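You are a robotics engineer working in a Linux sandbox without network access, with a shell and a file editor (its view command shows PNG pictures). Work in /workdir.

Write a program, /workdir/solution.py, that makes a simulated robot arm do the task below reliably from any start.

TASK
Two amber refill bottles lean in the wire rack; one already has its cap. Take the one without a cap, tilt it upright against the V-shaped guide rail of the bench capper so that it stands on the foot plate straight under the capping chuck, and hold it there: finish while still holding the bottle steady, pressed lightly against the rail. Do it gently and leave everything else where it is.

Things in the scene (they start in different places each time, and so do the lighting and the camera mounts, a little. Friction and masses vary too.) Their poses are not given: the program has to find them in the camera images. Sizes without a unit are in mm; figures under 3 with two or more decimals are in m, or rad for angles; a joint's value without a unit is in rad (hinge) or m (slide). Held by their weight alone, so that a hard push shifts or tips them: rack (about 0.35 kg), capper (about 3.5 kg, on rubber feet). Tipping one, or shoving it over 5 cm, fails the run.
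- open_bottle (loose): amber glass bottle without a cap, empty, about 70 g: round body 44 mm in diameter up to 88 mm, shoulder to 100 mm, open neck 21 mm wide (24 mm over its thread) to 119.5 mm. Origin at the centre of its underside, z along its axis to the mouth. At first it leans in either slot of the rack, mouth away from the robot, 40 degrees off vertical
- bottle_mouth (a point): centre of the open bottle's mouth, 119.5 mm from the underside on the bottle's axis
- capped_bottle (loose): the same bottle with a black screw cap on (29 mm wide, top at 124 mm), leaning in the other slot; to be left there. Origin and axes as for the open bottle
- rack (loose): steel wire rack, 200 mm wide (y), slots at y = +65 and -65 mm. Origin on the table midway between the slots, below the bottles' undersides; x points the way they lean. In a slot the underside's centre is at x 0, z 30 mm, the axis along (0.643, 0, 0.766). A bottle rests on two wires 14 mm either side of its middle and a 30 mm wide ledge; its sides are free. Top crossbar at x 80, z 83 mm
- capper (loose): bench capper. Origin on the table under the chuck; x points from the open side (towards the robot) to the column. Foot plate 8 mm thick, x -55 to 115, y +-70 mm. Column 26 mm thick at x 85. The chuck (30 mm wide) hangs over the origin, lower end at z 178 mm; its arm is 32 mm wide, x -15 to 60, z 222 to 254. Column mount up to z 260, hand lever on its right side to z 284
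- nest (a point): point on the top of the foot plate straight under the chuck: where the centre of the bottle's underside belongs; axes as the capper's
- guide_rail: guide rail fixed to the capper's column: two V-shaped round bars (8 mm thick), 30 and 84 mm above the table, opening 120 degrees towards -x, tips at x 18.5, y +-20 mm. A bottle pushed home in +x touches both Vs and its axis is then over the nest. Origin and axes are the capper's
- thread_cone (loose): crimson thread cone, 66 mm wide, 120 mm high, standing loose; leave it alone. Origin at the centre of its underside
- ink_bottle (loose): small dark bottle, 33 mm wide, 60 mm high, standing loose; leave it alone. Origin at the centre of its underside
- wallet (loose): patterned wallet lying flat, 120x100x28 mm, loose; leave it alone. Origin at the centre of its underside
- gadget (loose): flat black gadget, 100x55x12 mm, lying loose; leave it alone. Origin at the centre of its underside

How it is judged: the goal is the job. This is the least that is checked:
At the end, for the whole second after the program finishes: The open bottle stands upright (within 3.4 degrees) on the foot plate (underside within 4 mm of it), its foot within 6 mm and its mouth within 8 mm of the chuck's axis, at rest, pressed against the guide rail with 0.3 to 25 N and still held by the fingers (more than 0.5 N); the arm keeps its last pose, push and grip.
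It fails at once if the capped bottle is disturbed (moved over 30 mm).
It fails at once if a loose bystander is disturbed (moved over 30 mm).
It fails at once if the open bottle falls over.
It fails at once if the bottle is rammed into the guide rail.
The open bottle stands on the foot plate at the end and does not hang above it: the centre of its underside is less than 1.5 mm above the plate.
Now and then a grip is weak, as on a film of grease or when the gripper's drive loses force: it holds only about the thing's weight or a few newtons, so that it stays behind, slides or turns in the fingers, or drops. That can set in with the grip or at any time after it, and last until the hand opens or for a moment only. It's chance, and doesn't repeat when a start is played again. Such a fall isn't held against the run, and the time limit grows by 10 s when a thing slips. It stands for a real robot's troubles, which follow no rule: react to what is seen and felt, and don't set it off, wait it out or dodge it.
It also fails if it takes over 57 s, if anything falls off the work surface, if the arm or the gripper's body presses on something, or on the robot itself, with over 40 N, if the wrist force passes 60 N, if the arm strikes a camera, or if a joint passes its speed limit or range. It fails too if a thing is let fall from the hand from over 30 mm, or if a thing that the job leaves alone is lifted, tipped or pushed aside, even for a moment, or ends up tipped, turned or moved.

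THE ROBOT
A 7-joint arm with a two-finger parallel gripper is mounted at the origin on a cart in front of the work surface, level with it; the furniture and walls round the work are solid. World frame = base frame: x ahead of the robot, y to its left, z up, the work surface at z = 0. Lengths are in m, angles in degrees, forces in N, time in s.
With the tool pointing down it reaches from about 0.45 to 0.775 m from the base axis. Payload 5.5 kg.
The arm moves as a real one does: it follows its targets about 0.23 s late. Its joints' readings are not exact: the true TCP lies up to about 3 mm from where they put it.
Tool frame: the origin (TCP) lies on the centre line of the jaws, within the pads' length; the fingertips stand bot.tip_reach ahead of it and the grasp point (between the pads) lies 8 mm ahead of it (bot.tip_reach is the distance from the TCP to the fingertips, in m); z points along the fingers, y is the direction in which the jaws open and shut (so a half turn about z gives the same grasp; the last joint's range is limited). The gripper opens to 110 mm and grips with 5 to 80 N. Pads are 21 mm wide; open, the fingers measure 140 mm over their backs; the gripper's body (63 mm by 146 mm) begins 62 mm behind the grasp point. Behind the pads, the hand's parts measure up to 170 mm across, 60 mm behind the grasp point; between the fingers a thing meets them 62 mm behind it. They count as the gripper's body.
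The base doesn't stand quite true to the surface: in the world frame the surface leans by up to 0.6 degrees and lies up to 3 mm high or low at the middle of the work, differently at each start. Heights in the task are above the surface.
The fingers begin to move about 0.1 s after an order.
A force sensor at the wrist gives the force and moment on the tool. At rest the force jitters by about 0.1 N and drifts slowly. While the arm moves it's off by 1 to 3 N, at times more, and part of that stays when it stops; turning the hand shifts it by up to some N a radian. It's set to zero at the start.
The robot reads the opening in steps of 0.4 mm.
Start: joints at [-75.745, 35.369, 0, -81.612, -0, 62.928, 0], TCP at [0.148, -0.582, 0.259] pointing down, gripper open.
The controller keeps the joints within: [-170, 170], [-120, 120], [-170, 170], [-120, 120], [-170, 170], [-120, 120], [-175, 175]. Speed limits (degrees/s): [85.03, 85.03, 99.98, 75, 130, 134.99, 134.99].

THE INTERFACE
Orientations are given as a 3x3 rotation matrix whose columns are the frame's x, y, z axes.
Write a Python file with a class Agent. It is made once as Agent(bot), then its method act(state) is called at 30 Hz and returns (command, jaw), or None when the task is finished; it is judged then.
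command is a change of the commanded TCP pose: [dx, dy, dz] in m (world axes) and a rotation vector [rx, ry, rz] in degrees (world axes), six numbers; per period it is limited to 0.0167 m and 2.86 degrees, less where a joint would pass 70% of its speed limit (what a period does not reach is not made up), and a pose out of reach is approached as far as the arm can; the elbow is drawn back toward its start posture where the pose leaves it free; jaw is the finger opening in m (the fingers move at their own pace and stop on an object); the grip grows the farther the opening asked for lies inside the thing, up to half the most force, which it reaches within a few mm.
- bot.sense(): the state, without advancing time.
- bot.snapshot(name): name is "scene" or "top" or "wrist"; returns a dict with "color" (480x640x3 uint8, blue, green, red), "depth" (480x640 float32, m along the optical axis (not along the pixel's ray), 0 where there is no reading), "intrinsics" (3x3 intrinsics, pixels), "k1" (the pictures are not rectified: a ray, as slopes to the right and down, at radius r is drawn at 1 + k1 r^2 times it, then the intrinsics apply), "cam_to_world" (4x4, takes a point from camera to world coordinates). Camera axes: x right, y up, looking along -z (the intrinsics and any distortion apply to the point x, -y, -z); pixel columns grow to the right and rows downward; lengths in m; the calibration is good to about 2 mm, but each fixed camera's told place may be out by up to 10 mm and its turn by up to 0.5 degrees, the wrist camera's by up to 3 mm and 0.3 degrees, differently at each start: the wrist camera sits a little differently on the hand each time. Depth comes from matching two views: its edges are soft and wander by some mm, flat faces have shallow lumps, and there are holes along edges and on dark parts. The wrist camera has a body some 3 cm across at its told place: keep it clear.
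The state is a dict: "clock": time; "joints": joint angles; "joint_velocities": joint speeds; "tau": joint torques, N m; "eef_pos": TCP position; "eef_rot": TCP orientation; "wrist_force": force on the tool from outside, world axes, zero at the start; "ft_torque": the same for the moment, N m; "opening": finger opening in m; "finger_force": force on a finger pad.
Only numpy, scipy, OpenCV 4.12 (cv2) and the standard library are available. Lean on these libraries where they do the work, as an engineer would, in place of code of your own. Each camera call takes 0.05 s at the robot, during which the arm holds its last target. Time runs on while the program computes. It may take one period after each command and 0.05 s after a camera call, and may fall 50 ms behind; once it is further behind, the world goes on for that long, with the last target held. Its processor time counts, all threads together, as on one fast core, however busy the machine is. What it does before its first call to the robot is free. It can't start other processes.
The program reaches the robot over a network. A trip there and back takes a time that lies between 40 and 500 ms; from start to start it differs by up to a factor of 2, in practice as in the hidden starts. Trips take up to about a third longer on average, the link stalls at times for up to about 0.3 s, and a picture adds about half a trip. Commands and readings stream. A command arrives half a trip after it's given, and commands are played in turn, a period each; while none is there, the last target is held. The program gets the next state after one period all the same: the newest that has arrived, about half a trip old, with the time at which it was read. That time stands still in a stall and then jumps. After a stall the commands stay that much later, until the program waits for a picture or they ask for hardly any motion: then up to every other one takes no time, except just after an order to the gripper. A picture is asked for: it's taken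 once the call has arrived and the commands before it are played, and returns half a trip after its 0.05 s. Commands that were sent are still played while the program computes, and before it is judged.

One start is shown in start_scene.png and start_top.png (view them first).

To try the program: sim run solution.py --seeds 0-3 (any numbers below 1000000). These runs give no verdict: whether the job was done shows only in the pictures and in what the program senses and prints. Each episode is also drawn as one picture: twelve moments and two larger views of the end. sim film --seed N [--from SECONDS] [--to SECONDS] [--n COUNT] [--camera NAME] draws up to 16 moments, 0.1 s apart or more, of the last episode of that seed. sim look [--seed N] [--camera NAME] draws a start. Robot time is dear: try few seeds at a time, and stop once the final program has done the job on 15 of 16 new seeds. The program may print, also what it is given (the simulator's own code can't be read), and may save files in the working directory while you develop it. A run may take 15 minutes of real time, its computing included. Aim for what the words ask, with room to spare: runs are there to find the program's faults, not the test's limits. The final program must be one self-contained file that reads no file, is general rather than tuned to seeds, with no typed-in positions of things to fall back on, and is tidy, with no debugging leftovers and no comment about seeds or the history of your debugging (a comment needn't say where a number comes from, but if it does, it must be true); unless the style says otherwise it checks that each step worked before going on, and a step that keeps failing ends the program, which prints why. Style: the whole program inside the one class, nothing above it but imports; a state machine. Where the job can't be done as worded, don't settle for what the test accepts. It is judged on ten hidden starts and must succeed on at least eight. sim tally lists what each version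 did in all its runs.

View /workdir/start_scene.png

View /workdir/start_top.png

```bash
cd /workdir; ls -la; sim --help; sim run --help; sim look --help; sim film --help; nproc; python3 -V
```

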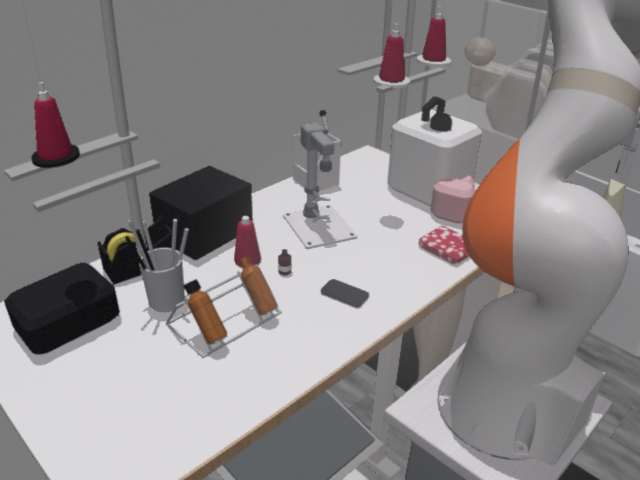

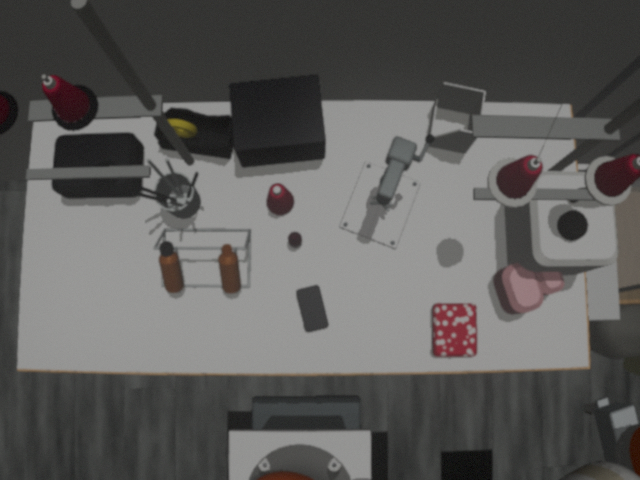

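```text
total 760
drwxr-xr-x  3 agent agent   4096 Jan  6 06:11 .
drwxr-xr-x 23 root  root    4096 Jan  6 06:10 ..
drwxr-xr-x  2 agent agent   4096 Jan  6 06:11 pics
-rw-r--r--  1 agent agent 354470 Jan  1  1970 start_scene.png
-rw-r--r--  1 agent agent 409573 Jan  1  1970 start_top.png
usage: sim [-h] {run,look,film,tally} ...

positional arguments:
  {run,look,film,tally}

options:
  -h, --help            show this help message and exit
usage: sim run [-h] [--seeds SEEDS] [--film] program

positional arguments:
  program

options:
  -h, --help     show this help message and exit
  --seeds SEEDS
  --film
usage: sim look [-h] [--seed SEED] [--camera CAMERA]

options:
  -h, --help       show this help message and exit
  --seed SEED
  --camera CAMERA
usage: sim film [-h] [--seed SEED] [--from START] [--to STOP] [--n N]
                [--camera CAMERA]

options:
  -h, --help       show this help message and exit
  --seed SEED
  --from START
  --to STOP
  --n N
  --camera CAMERA
4
Python 3.13.15
```

```bash
cd /workdir; for s in 1 2 3 4 5 6; do sim look --seed $s --camera top; done; sim look --seed 1 --camera wrist; sim look --seed 1; ls pics; python3 -c "import matplotlib" ; python3 -c "import scipy,numpy;print(scipy.__version__,numpy.__version__)"
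```

```text
picture: /workdir/pics/look_1.png
picture: /workdir/pics/look_2.png
picture: /workdir/pics/look_3.png
picture: /workdir/pics/look_4.png
picture: /workdir/pics/look_5.png
picture: /workdir/pics/look_6.png
picture: /workdir/pics/look_7.png
picture: /workdir/pics/look_8.png
look_1.png
look_2.png
look_3.png
look_4.png
look_5.png
look_6.png
look_7.png
look_8.png
1.16.1 2.3.5
Traceback (most recent call last):
  File "<string>", line 1, in <module>
    import matplotlib
ModuleNotFoundError: No module named 'matplotlib'
```

```bash
cd /workdir; python3 -c "
import cv2,numpy as np
im=[cv2.imread(f'pics/look_{i}.png') for i in range(1,9)]
print([i.shape for i in im])
cv2.imwrite('m.png',np.vstack([np.hstack(im[i:i+2]) for i in (0,2,4,6)]))"
```

View /workdir/m.png

```text
[(480, 640, 3), (480, 640, 3), (480, 640, 3), (480, 640, 3), (480, 640, 3), (480, 640, 3), (480, 640, 3), (480, 640, 3)]
```

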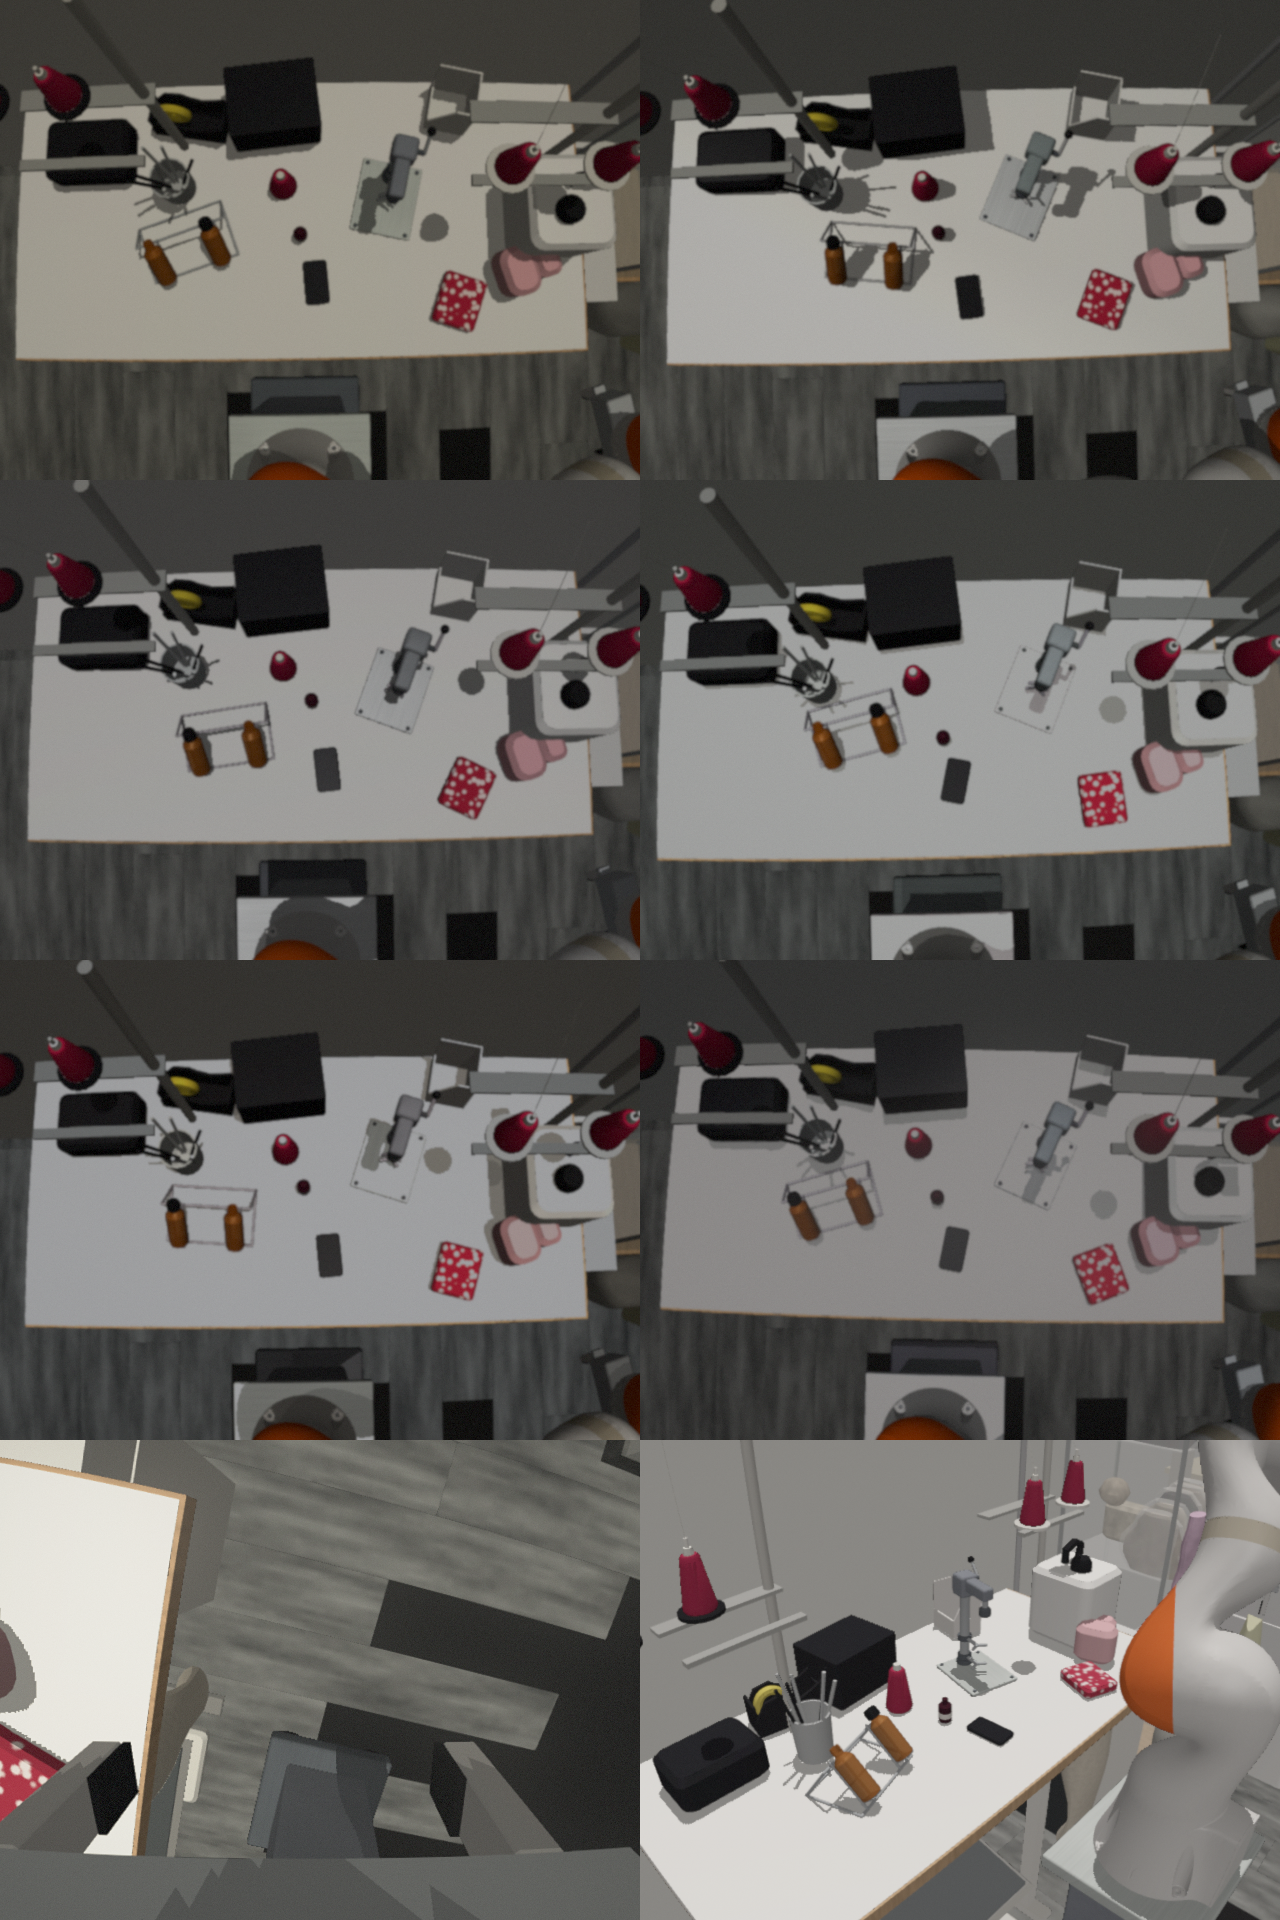

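```bash
cd /workdir; mkdir -p d; cat > probe.py <<'E'
import numpy as np, pickle, time
class Agent:
    def __init__(s,bot):
        s.bot=bot; s.n=0
    def act(s,st):
        np.set_printoptions(precision=4,suppress=True)
        print(st, s.bot.tip_reach, [a for a in dir(s.bot) if not a.startswith('_')])
        d={'st':st}
        for c in ('top','scene','wrist'):
            d[c]=s.bot.snapshot(c); print(c,d[c]['intrinsics'],d[c]['k1'],d[c]['cam_to_world'],s.bot.sense()['clock'])
        pickle.dump(d,open(f'd/p{time.time():.2f}.pkl','wb'))
        return None
E
sim run probe.py --seeds 0-3; ls d
```

```text
seed 0: ran (1.99 s)
  peaks (forces smoothed over 0.04 s; joint_speed as a share of its limit): {'wrist_N': 0.03, 'joint_speed': 0.0}
  printed:
    {'clock': 0.0, 'joints': array([-75.7452,  35.3686,   0.0004, -81.612 ,  -0.    ,  62.9274,
             0.0004]), 'joint_velocities': array([-0.0883, -0.0406, -0.0839, -0.0062,  0.0706,  0.1452,  0.0088]), 'tau': array([ -0.0688, -60.0479,  -0.4212,  24.7828,  -0.6367,  -0.0168,
             0.0077]), 'eef_pos': array([ 0.1477, -0.5815,  0.2585]), 'eef_rot': array([[-0.2462,  0.9692,  0.0004],
           [ 0.9692,  0.2462, -0.0016],
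           [-0.0016,  0.    , -1.    ]]), 'wrist_force': array([0., 0., 0.]), 'ft_torque': array([-0.0025, -0.0016, -0.0038]), 'finger_force': 0.0, 'opening': 0.11037} 0.021 ['Unreachable', 'sense', 'snapshot', 'tip_reach']
    top [[616.2912   0.     321.5867]
     [  0.     616.2912 248.2443]
     [  0.       0.       1.    ]] -0.1856905460144504 [[-0.0002  0.9916 -0.1291  0.3766]
     [-1.     -0.0007 -0.0038 -0.0391]
     [-0.0039  0.1291  0.9916  1.4051]
     [ 0.      0.      0.      1.    ]] 0.1667
    scene [[602.1636   0.     313.1846]
     [  0.     602.1636 242.5013]
     [  0.       0.       1.    ]] -0.1569731459068011 [[-0.7493  0.3509 -0.5617 -0.2466]
     [-0.6617 -0.4305  0.6138  0.7571]
     [-0.0264  0.8316  0.5548  0.8379]
     [ 0.      0.      0.      1.    ]] 0.4
    wrist [[419.3219   0.     316.5493]
     [  0.     419.3219 240.361 ]
     [  0.       0.       1.    ]] -0.09328587827012075 [[-0.9693  0.2358  0.0696  0.1557]
     [-0.2459 -0.9294 -0.2754 -0.6546]
     [-0.0003 -0.284   0.9588  0.3749]
     [ 0.      0.      0.      1.    ]] 0.6333
seed 1: ran (1.87 s)
  peaks (forces smoothed over 0.04 s; joint_speed as a share of its limit): {'wrist_N': 0.03, 'joint_speed': 0.0}
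  printed:
    {'clock': 0.0, 'joints': array([-75.745 ,  35.3688,   0.    , -81.6122,   0.0001,  62.9281,
            -0.0001]), 'joint_velocities': array([-0.1049, -0.007 ,  0.1294,  0.0706,  0.0579,  0.0526,  0.0486]), 'tau': array([  0.4971, -60.1714,  -0.1444,  24.7301,  -0.5997,  -0.0008,
             0.0076]), 'eef_pos': array([ 0.1477, -0.5815,  0.2585]), 'eef_rot': array([[-0.2462,  0.9692,  0.0004],
           [ 0.9692,  0.2462, -0.0015],
           [-0.0016,  0.    , -1.    ]]), 'wrist_force': array([0., 0., 0.]), 'ft_torque': array([ 0.0037, -0.0085,  0.0025]), 'finger_force': 0.0, 'opening': 0.11037} 0.021 ['Unreachable', 'sense', 'snapshot', 'tip_reach']
    top [[616.2912   0.     321.5867]
     [  0.     616.2912 248.2443]
     [  0.       0.       1.    ]] -0.1856905460144504 [[-0.019   0.9951 -0.0969  0.3828]
     [-0.9998 -0.0187  0.0045 -0.0397]
     [ 0.0027  0.097   0.9953  1.3958]
     [ 0.      0.      0.      1.    ]] 0.15
    scene [[602.1636   0.     313.1846]
     [  0.     602.1636 242.5013]
     [  0.       0.       1.    ]] -0.1569731459068011 [[-0.7216  0.3836 -0.5764 -0.222 ]
     [-0.6923 -0.3996  0.6008  0.7817]
     [ 0.0001  0.8326  0.5539  0.8351]
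     [ 0.      0.      0.      1.    ]] 0.3417
    wrist [[419.3219   0.     316.5493]
     [  0.     419.3219 240.361 ]
     [  0.       0.       1.    ]] -0.09328587827012075 [[-0.9693  0.2358  0.0696  0.1557]
     [-0.2459 -0.9294 -0.2754 -0.6546]
     [-0.0003 -0.284   0.9588  0.3749]
     [ 0.      0.      0.      1.    ]] 0.525
seed 2: ran (1.89 s)
  peaks (forces smoothed over 0.04 s; joint_speed as a share of its limit): {'wrist_N': 0.03, 'joint_speed': 0.0}
  printed:
    {'clock': 0.0, 'joints': array([-75.7447,  35.3688,   0.0002, -81.612 ,  -0.0002,  62.9283,
             0.0001]), 'joint_velocities': array([ 0.0478,  0.057 ,  0.0641, -0.053 ,  0.035 , -0.0034,  0.0115]), 'tau': array([ -0.2038, -60.0199,  -0.495 ,  24.7948,  -0.6414,  -0.0191,
            -0.0013]), 'eef_pos': array([ 0.1477, -0.5815,  0.2585]), 'eef_rot': array([[-0.2462,  0.9692,  0.0004],
           [ 0.9692,  0.2462, -0.0015],
           [-0.0016, -0.    , -1.    ]]), 'wrist_force': array([0., 0., 0.]), 'ft_torque': array([ 0.0009,  0.0049, -0.0027]), 'finger_force': 0.0, 'opening': 0.11037} 0.021 ['Unreachable', 'sense', 'snapshot', 'tip_reach']
    top [[616.2912   0.     321.5867]
     [  0.     616.2912 248.2443]
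     [  0.       0.       1.    ]] -0.1856905460144504 [[-0.0298  0.9912 -0.1293  0.3585]
     [-0.9994 -0.0315 -0.0106 -0.0598]
     [-0.0146  0.1289  0.9916  1.427 ]
     [ 0.      0.      0.      1.    ]] 0.15
    scene [[602.1636   0.     313.1846]
     [  0.     602.1636 242.5013]
     [  0.       0.       1.    ]] -0.1569731459068011 [[-0.7275  0.3781 -0.5725 -0.2542]
     [-0.686  -0.4092  0.6016  0.7588]
     [-0.0068  0.8304  0.5571  0.8388]
     [ 0.      0.      0.      1.    ]] 0.35
    wrist [[419.3219   0.     316.5493]
     [  0.     419.3219 240.361 ]
     [  0.       0.       1.    ]] -0.09328587827012075 [[-0.9693  0.2358  0.0696  0.1557]
     [-0.2459 -0.9294 -0.2754 -0.6546]
     [-0.0003 -0.284   0.9588  0.3749]
     [ 0.      0.      0.      1.    ]] 0.5417
seed 3: ran (1.98 s)
  peaks (forces smoothed over 0.04 s; joint_speed as a share of its limit): {'wrist_N': 0.04, 'joint_speed': 0.0}
  printed:
    {'clock': 0.0, 'joints': array([-75.7449,  35.3688,  -0.    , -81.6121,   0.0004,  62.9279,
             0.0001]), 'joint_velocities': array([ 0.0123,  0.0541, -0.0207, -0.0515, -0.0072, -0.0283,  0.0057]), 'tau': array([ -0.6099, -60.2149,  -0.6983,  24.6934,  -0.6608,   0.0064,
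             0.0093]), 'eef_pos': array([ 0.1477, -0.5815,  0.2585]), 'eef_rot': array([[-0.2462,  0.9692,  0.0004],
           [ 0.9692,  0.2462, -0.0015],
           [-0.0016,  0.    , -1.    ]]), 'wrist_force': array([0., 0., 0.]), 'ft_torque': array([-0.0025, -0.0034, -0.0053]), 'finger_force': 0.0, 'opening': 0.11037} 0.021 ['Unreachable', 'sense', 'snapshot', 'tip_reach']
    top [[616.2912   0.     321.5867]
     [  0.     616.2912 248.2443]
     [  0.       0.       1.    ]] -0.1856905460144504 [[-0.0123  0.9924 -0.1223  0.3617]
     [-0.9999 -0.0127 -0.0033 -0.0542]
     [-0.0048  0.1223  0.9925  1.418 ]
     [ 0.      0.      0.      1.    ]] 0.175
    scene [[602.1636   0.     313.1846]
     [  0.     602.1636 242.5013]
     [  0.       0.       1.    ]] -0.1569731459068011 [[-0.7148  0.386  -0.5831 -0.2501]
     [-0.6992 -0.3814  0.6047  0.7748]
     [ 0.0111  0.8399  0.5426  0.832 ]
     [ 0.      0.      0.      1.    ]] 0.4
    wrist [[419.3219   0.     316.5493]
     [  0.     419.3219 240.361 ]
     [  0.       0.       1.    ]] -0.09328587827012075 [[-0.9693  0.2358  0.0696  0.1557]
     [-0.2459 -0.9294 -0.2754 -0.6546]
     [-0.0003 -0.284   0.9588  0.3749]
     [ 0.      0.      0.      1.    ]] 0.625
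4 run
p1799215952.58.pkl
p1799215952.74.pkl
p1799215952.77.pkl
p1799215953.90.pkl
```

```bash
cd /workdir; cat > util.py <<'E'
import numpy as np,cv2,pickle,glob
np.set_printoptions(precision=4,suppress=True,linewidth=160)
def cloud(s):
    h,w=s['depth'].shape
    uv=np.stack(np.meshgrid(np.arange(w),np.arange(h)),-1).reshape(-1,1,2).astype(np.float32)
    r=cv2.undistortPointsIter(uv,np.array(s['intrinsics']),np.array([s['k1'],0,0,0]),None,None,(3,20,1e-6)).reshape(h,w,2)
    d=s['depth']; P=np.stack([r[...,0]*d,-r[...,1]*d,-d],-1); T=np.array(s['cam_to_world'])
    return P@T[:3,:3].T+T[:3,3]
def hm(s,lo=-.02,hi=.3):
    P=cloud(s); z=np.clip((P[...,2]-lo)/(hi-lo),0,1); im=cv2.applyColorMap((z*255).astype(np.uint8),cv2.COLORMAP_TURBO); im[s['depth']==0]=0
    return im
E
python3 -c "
from util import *
d=pickle.load(open(sorted(glob.glob('d/p*'))[0],'rb'))
a=np.hstack([d['top']['color'],hm(d['top'])]);b=np.hstack([d['scene']['color'],hm(d['scene'])]);c=np.hstack([d['wrist']['color'],hm(d['wrist'],0,.4)])
cv2.imwrite('m.png',np.vstack([a,b,c]))
st=d['st'];R=st['eef_rot'];T=d['wrist']['cam_to_world']
print(R.T@(T[:3,3]-st['eef_pos']),R.T@T[:3,:3])
P=cloud(d['top'])
for u,v in [(170,270),(230,270),(385,200),(400,150),(280,195),(295,240),(312,308),(455,330),(175,190),(530,285),(570,230),(520,180),(480,192),(300,370),(140,172),(80,5),(520,125)]: print(u,v,P[v,u],d['top']['color'][v,u])
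"
```

View /workdir/m.png

```text
[-0.073  -0.0103 -0.1163] [[ 0.0004 -0.9584 -0.2856]
 [-1.     -0.0003 -0.0003]
 [ 0.0003  0.2856 -0.9584]]
170 270 [0.4704 0.2851 0.0707] [13 37 63]
230 270 [ 0.4731  0.164  -0.0042] [146 157 161]
385 200 [ 0.3828 -0.0397  1.3958] [58 65 65]
400 150 [ 0.6799 -0.1983  0.2519] [84 84 83]
280 195 [0.6356 0.0446 0.0424] [17 10 47]
295 240 [0.5378 0.0138 0.0085] [66 73 76]
312 308 [ 0.3835 -0.0218 -0.0031] [147 158 163]
455 330 [ 0.3259 -0.3473 -0.006 ] [122 131 134]
175 190 [ 0.3828 -0.0397  1.3958] [69 72 75]
530 285 [ 0.4214 -0.4959  0.0899] [108 114 154]
570 230 [ 0.5271 -0.5491  0.1983] [146 159 163]
520 180 [ 0.5932 -0.3874  0.3782] [13  8 48]
480 192 [ 0.6445 -0.4193 -0.0057] [147 160 163]
300 370 [ 0.1713  0.0328 -0.7391] [62 69 69]
140 172 [ 0.3828 -0.0397  1.3958] [145 155 161]
80 5 [0.7682 0.259  0.6948] [43 49 49]
520 125 [ 0.3828 -0.0397  1.3958] [145 156 161]
```

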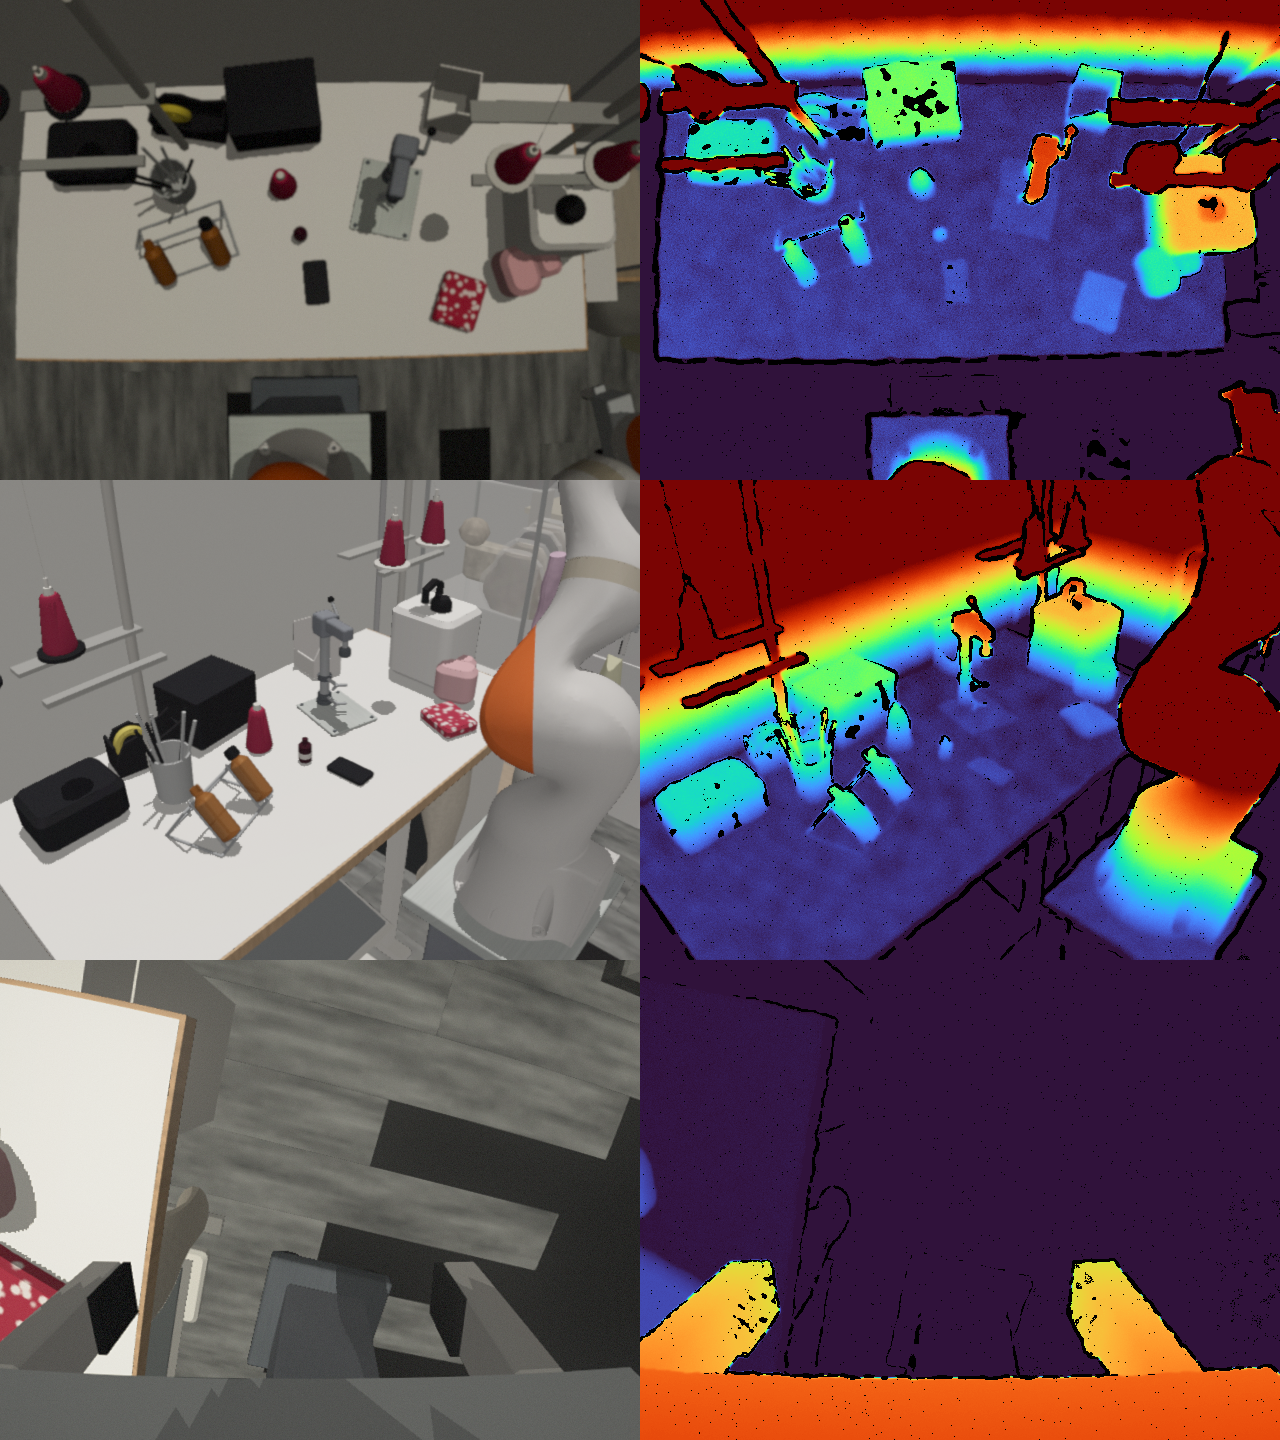

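```bash
cd /workdir; cat > probe.py <<'E'
import numpy as np, pickle, time, cv2
from scipy.spatial.transform import Rotation as Rot, Slerp
from util import cloud
def tool(yaw,pitch):
    y,p=np.radians([yaw,pitch]); z=np.array([np.cos(y)*np.cos(p),np.sin(y)*np.cos(p),-np.sin(p)]); yy=np.array([-np.sin(y),np.cos(y),0])
    return np.column_stack([np.cross(yy,z),yy,z])
class Agent:
    def __init__(s,bot):
        s.bot=bot; s.g=None; s.log=[]; s.d={}; s.jaw=.11
    def act(s,st):
        s.st=st
        if s.g is None: s.p=st['eef_pos'].copy(); s.R=st['eef_rot'].copy(); s.g=s.run()
        s.log.append((st,s.p.copy(),s.R.copy()))
        r=next(s.g,None)
        if r is None:
            s.d['log']=s.log; pickle.dump(s.d,open(f'd/q{time.time():.2f}.pkl','wb')); return None
        p,R=r; c=np.r_[p-s.p,Rot.from_matrix(R@s.R.T).as_rotvec(degrees=True)]; s.p,s.R=p,R
        return c,s.jaw
    def move(s,p,R,T):
        cyl=lambda p:np.array([np.hypot(p[0],p[1]),np.arctan2(p[1],p[0]),p[2]])
        a,b=cyl(s.p),cyl(p); sl=Slerp([0,1],Rot.from_matrix([s.R,R])); n=int(T*30)
        for i in range(1,n+1):
            u=(1-np.cos(np.pi*i/n))/2; c=a+(b-a)*u
            yield np.array([c[0]*np.cos(c[1]),c[0]*np.sin(c[1]),c[2]]),sl(u).as_matrix()
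        for i in range(24): yield s.p,s.R
        print(s.st['clock'],s.st['joints'].round(1),((s.st['eef_pos']-s.p)*1e3).round(2),s.st['wrist_force'].round(2))
    def snap(s,k,c='wrist'):
        s.d[k]=s.bot.snapshot(c); s.d[k+'_st']=s.bot.sense()
    def run(s):
        s.snap('top','top'); s.snap('scene','scene')
        yield from s.move(np.array([.44,-.14,.19]),tool(-17,84),2.6); s.snap('c1')
        yield from s.move(np.array([.51,-.15,.09]),tool(-17,65),1.5); s.snap('c2')
        yield from s.move(np.array([.46,-.14,.19]),tool(-17,84),1.5)
        yield from s.move(np.array([.44,.21,.19]),tool(10,82),2.2); s.snap('r1'); s.snap('r1s','scene')
E
sim run probe.py --seeds 0-1; ls d pics
```

```text
seed 0: stopped at 0.00 s: the program stopped with an error, or used up its computing time (0.0 s)
  peaks (forces smoothed over 0.04 s; joint_speed as a share of its limit): {'wrist_N': 0.0, 'joint_speed': 0.0}
  printed:
    Traceback (most recent call last):
      File "/workdir/probe.py", line 3, in <module>
        from util import cloud
    ModuleNotFoundError: No module named 'util'
seed 1: stopped at 0.00 s: the program stopped with an error, or used up its computing time (0.0 s)
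  peaks (forces smoothed over 0.04 s; joint_speed as a share of its limit): {'wrist_N': 0.0, 'joint_speed': 0.0}
  printed:
    Traceback (most recent call last):
      File "/workdir/probe.py", line 3, in <module>
        from util import cloud
    ModuleNotFoundError: No module named 'util'
2 run
d:
p1799215952.58.pkl
p1799215952.74.pkl
p1799215952.77.pkl
p1799215953.90.pkl

pics:
look_1.png
look_2.png
look_3.png
look_4.png
look_5.png
look_6.png
look_7.png
look_8.png
```

```bash
cd /workdir; sed -i '/from util/d' probe.py; sim run probe.py --seeds 0-1; ls d pics
python3 -c "
from util import *
d=pickle.load(open(sorted(glob.glob('d/q*'))[0],'rb'))
cv2.imwrite('m.png',np.vstack([np.hstack([d[k]['color'],hm(d[k],-.01,h)]) for k,h in (('c1',.04),('c2',.12),('r1',.12))]))"
```

View /workdir/m.png

```text
seed 0: ran (13.72 s)
  peaks (forces smoothed over 0.04 s; joint_speed as a share of its limit): {'wrist_N': 0.95, 'joint_speed': 0.32}
  printed:
    3.8 [ -29.1   23.6   13.6 -114.5   -9.1   36.8    7.2] [-0.   -0.03  0.  ] [-0.9  -0.07 -0.33]
    6.35 [ -15.4   37.6   -1.  -118.1  -13.8   -0.8   14.8] [-0.02  0.    0.02] [-0.44  0.19 -0.2 ]
    8.8917 [ -24.4   25.3    9.1 -111.4   -6.4   37.8    5.5] [ 0.01 -0.   -0.02] [-0.59 -0.07 -0.19]
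    11.8917 [  17.4   25.4   11.4 -111.6  -12.2   36.4   26.8] [ 0.02 -0.04  0.  ] [-0.05 -0.48 -0.45]
seed 1: ran (13.47 s)
  peaks (forces smoothed over 0.04 s; joint_speed as a share of its limit): {'wrist_N': 0.97, 'joint_speed': 0.33}
  printed:
    3.7333 [ -29.    23.6   13.6 -114.5   -9.1   36.8    7.2] [-0.   -0.03  0.  ] [ 0.08  0.54 -0.04]
    6.2417 [ -15.4   37.6   -0.9 -118.1  -13.3   -0.8   14.3] [-0.02 -0.    0.02] [-0.25  0.41  0.33]
    8.7417 [ -24.1   25.2    8.8 -111.4   -6.2   37.8    5.3] [ 0.02 -0.   -0.02] [0.11 0.38 0.07]
    11.7417 [  17.6   25.4   11.2 -111.6  -12.1   36.4   26.7] [ 0.01 -0.03  0.  ] [0.62 0.19 0.09]
seed 0 drawn, picture: /workdir/pics/film_8_0.png
seed 1 drawn, picture: /workdir/pics/film_8_1.png
2 run
d:
p1799215952.58.pkl
p1799215952.74.pkl
p1799215952.77.pkl
p1799215953.90.pkl
q1799216108.42.pkl
q1799216108.71.pkl

pics:
film_8_0.png
film_8_1.png
look_1.png
look_2.png
look_3.png
look_4.png
look_5.png
look_6.png
look_7.png
look_8.png
```

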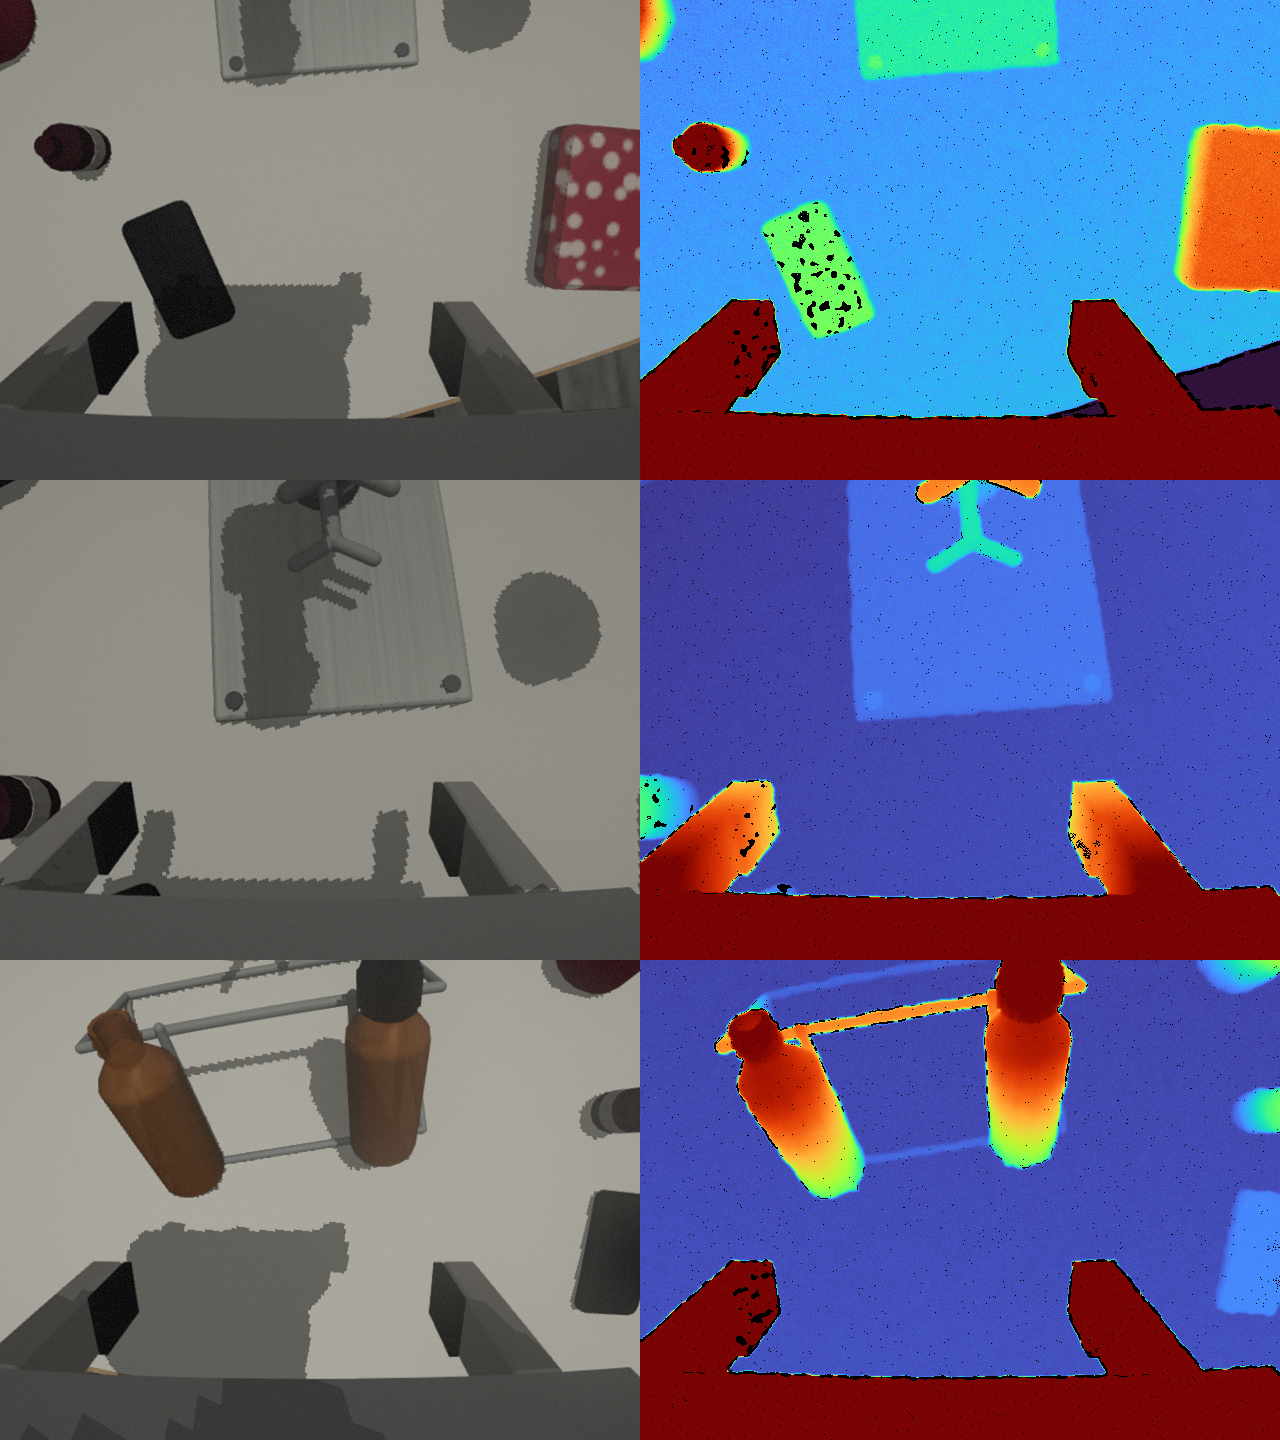

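```bash
cd /workdir; python3 -c "
from util import *
out=[]
for f in sorted(glob.glob('d/q*')):
  d=pickle.load(open(f,'rb'))
  a=cv2.resize(d['scene']['color'][220:370,130:330],(640,480),interpolation=cv2.INTER_CUBIC)
  out.append(np.hstack([a,d['r1']['color'],d['r1s']['color']]))
cv2.imwrite('m.png',np.vstack(out))"
```

View /workdir/m.png

View /workdir/pics/film_8_0.png

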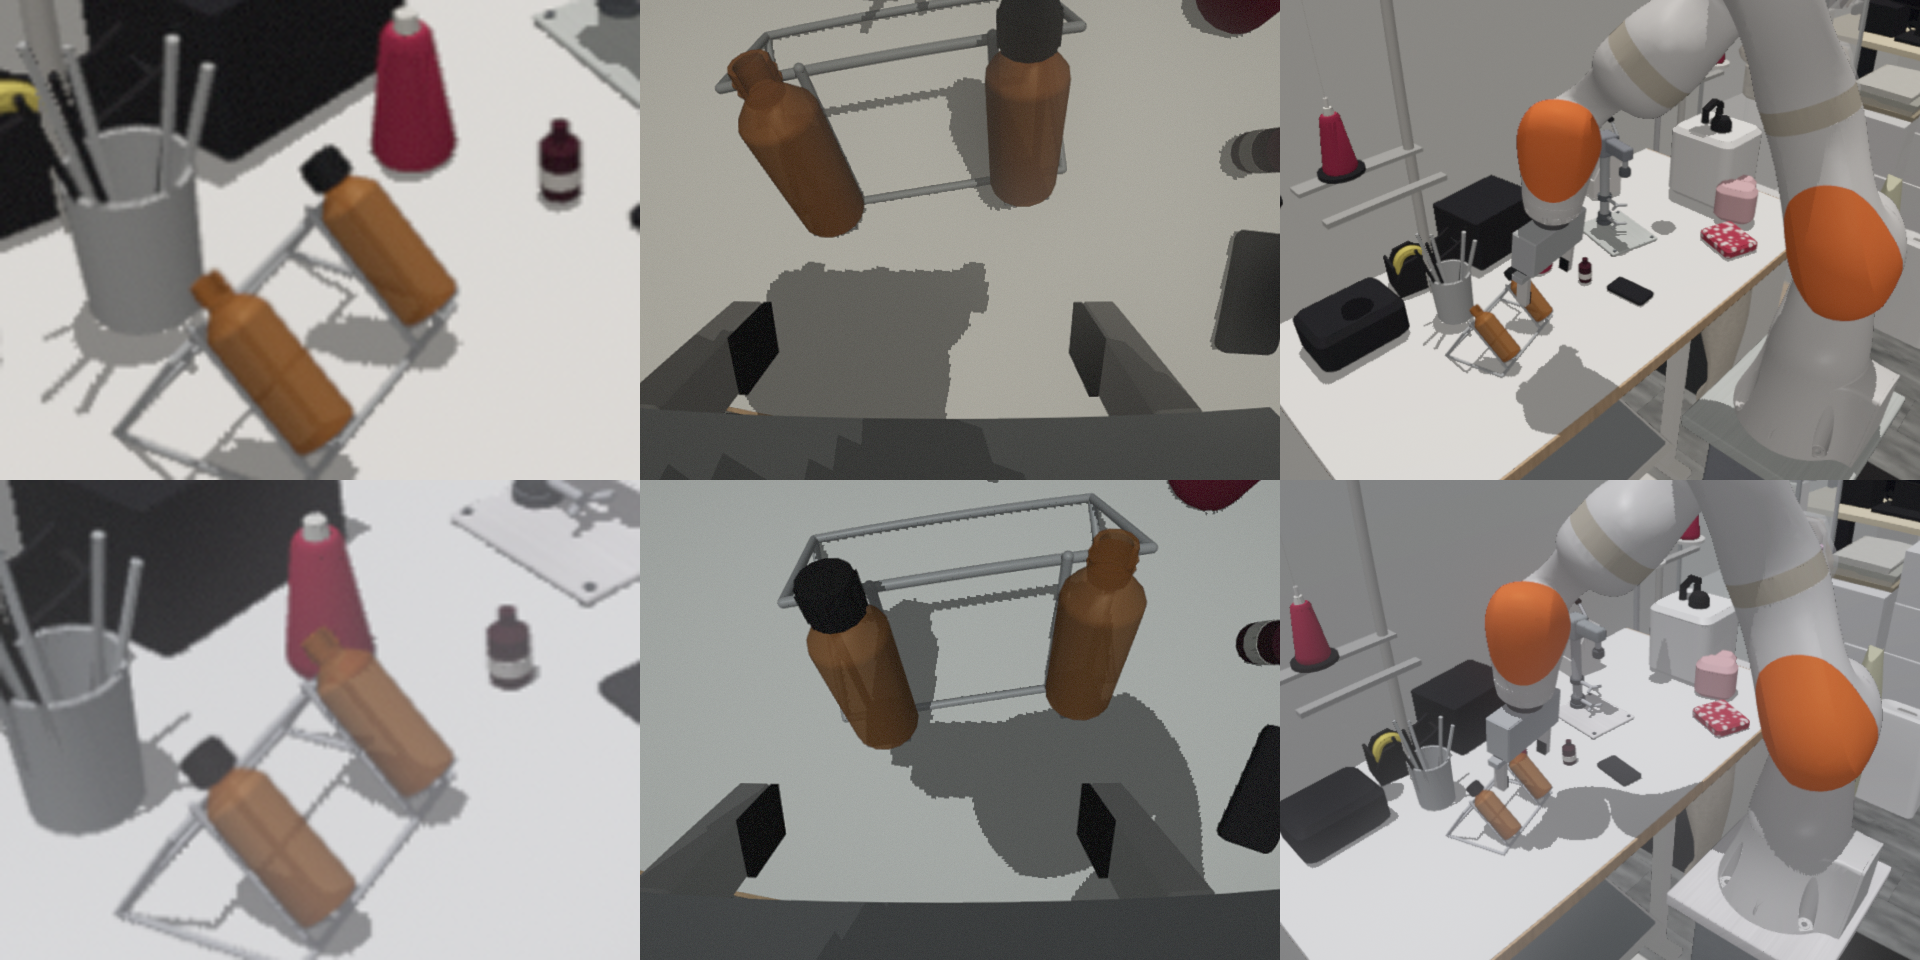

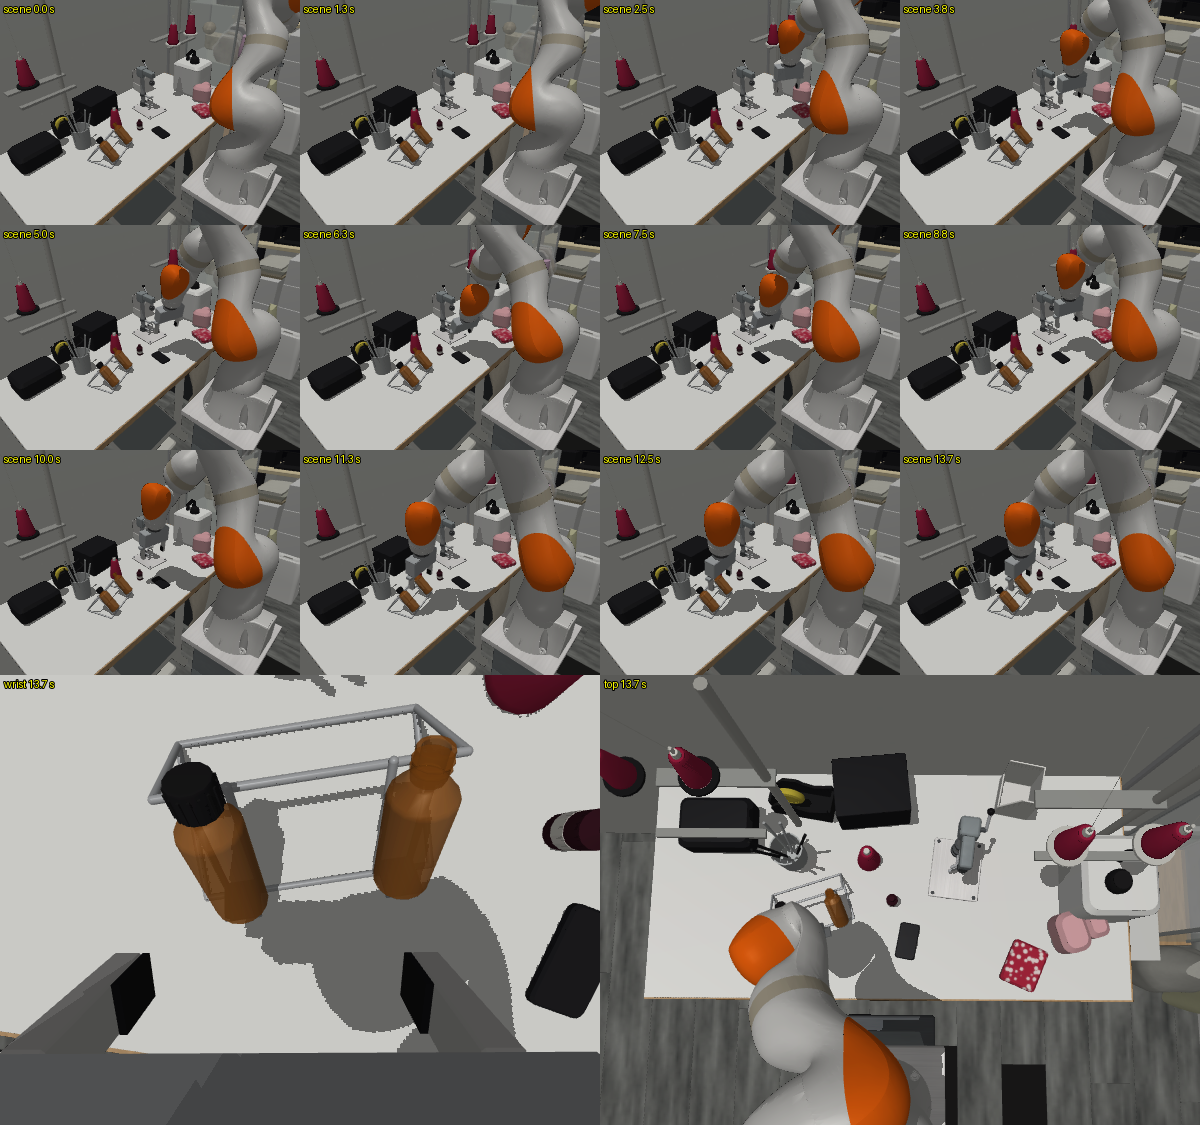

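```bash
cd /workdir; cat > t1.py <<'E'
from util import *
ims=[]
for f in sorted(glob.glob('d/p*'))+sorted(glob.glob('d/q*')):
    d=pickle.load(open(f,'rb'))
    s,st=(d['wrist'],d['st']) if 'st' in d else (d['r1'],d['r1_st'])
    P=(cloud(s)-st['eef_pos'])@st['eef_rot']; ok=(s['depth']>0)&(s['depth']<.17); Q=P[ok]*1e3
    top=Q[(Q[:,2]>-20)&(Q[:,2]<15)]
    o=[]
    for sg in(1,-1):
        t=top[top[:,1]*sg>0]
        face=t[(abs(t[:,1])>61)&(abs(t[:,1])<64)]
        x0=np.median(face[:,0]); inner=t[(t[:,0]>x0+4)&(t[:,0]<x0+15)]
        tt=Q[(Q[:,1]*sg>59)&(Q[:,1]*sg<65)]
        o+=[x0,np.median(inner[:,1]),inner[:,1].std(),np.percentile(tt[:,2],99)]
    print(np.array(o).round(2),(o[1]+o[5])/2)
    im=np.zeros((500,1300,3),np.uint8)
    for a,b,ox,oy in((1,2,420,350),(0,2,1100,350),(1,0,420,430)):
        q=Q if b==2 else top
        u=(q[:,a]*4+ox).astype(int);v=(q[:,b]*(4 if b==2 else 3)+oy-(100 if b==2 else 0)).astype(int);k=(u>=0)&(u<1300)&(v>=0)&(v<500); im[v[k],u[k]]=255
    ims.append(im)
    if 'r1' in d:
        hsv=cv2.cvtColor(s['color'],cv2.COLOR_BGR2HSV); m=(hsv[...,0]>5)&(hsv[...,0]<25)&(hsv[...,1]>90); print(np.percentile(hsv[m],[1,10,50,90,99],axis=0).T)
        hsv=cv2.cvtColor(d['top']['color'],cv2.COLOR_BGR2HSV)[200:300,130:260]; m=(hsv[...,0]>5)&(hsv[...,0]<25)&(hsv[...,1]>70); print(np.percentile(hsv[m],[1,10,50,90,99],axis=0).T)
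cv2.imwrite('m.png',np.vstack(ims[:2]))
E
python3 t1.py
```

View /workdir/m.png

```text
[ -9.18  59.71   3.75  21.01  -9.52 -54.91   3.58  16.87] 2.398188994127345
[ -8.6   57.78   3.79  24.35  -8.34 -57.24   3.56  19.02] 0.2686467947307847
[-10.88  57.17   3.7   27.96 -10.96 -57.03   3.79  17.86] 0.06910737167286385
[ -9.19  55.55   3.65  28.16  -9.36 -57.82   4.05  17.8 ] -1.1377009482445644
[ -9.3   59.42   3.76  20.03  -9.59 -54.32   3.63  17.73] 2.5502566371678235
[[ 10.  11.  13.  14.  16.]
 [ 92. 103. 132. 155. 171.]
 [ 59.  70.  80. 101. 115.]]
[[ 11.   13.   14.   15.   16. ]
 [ 76.  124.  214.  240.  255. ]
 [ 35.6  60.   70.   88.  103.2]]
[ -9.18  55.63   3.69  28.74  -9.34 -57.27   3.26  20.18] -0.8212793168278658
[[ 11.  12.  14.  15.  17.]
 [103. 125. 142. 164. 186.]
 [ 47.  63.  79. 100. 110.]]
[[ 10.    12.    14.    15.    17.  ]
 [ 74.32 127.   187.   216.   242.  ]
 [ 36.32  53.    74.    91.8  116.  ]]
```

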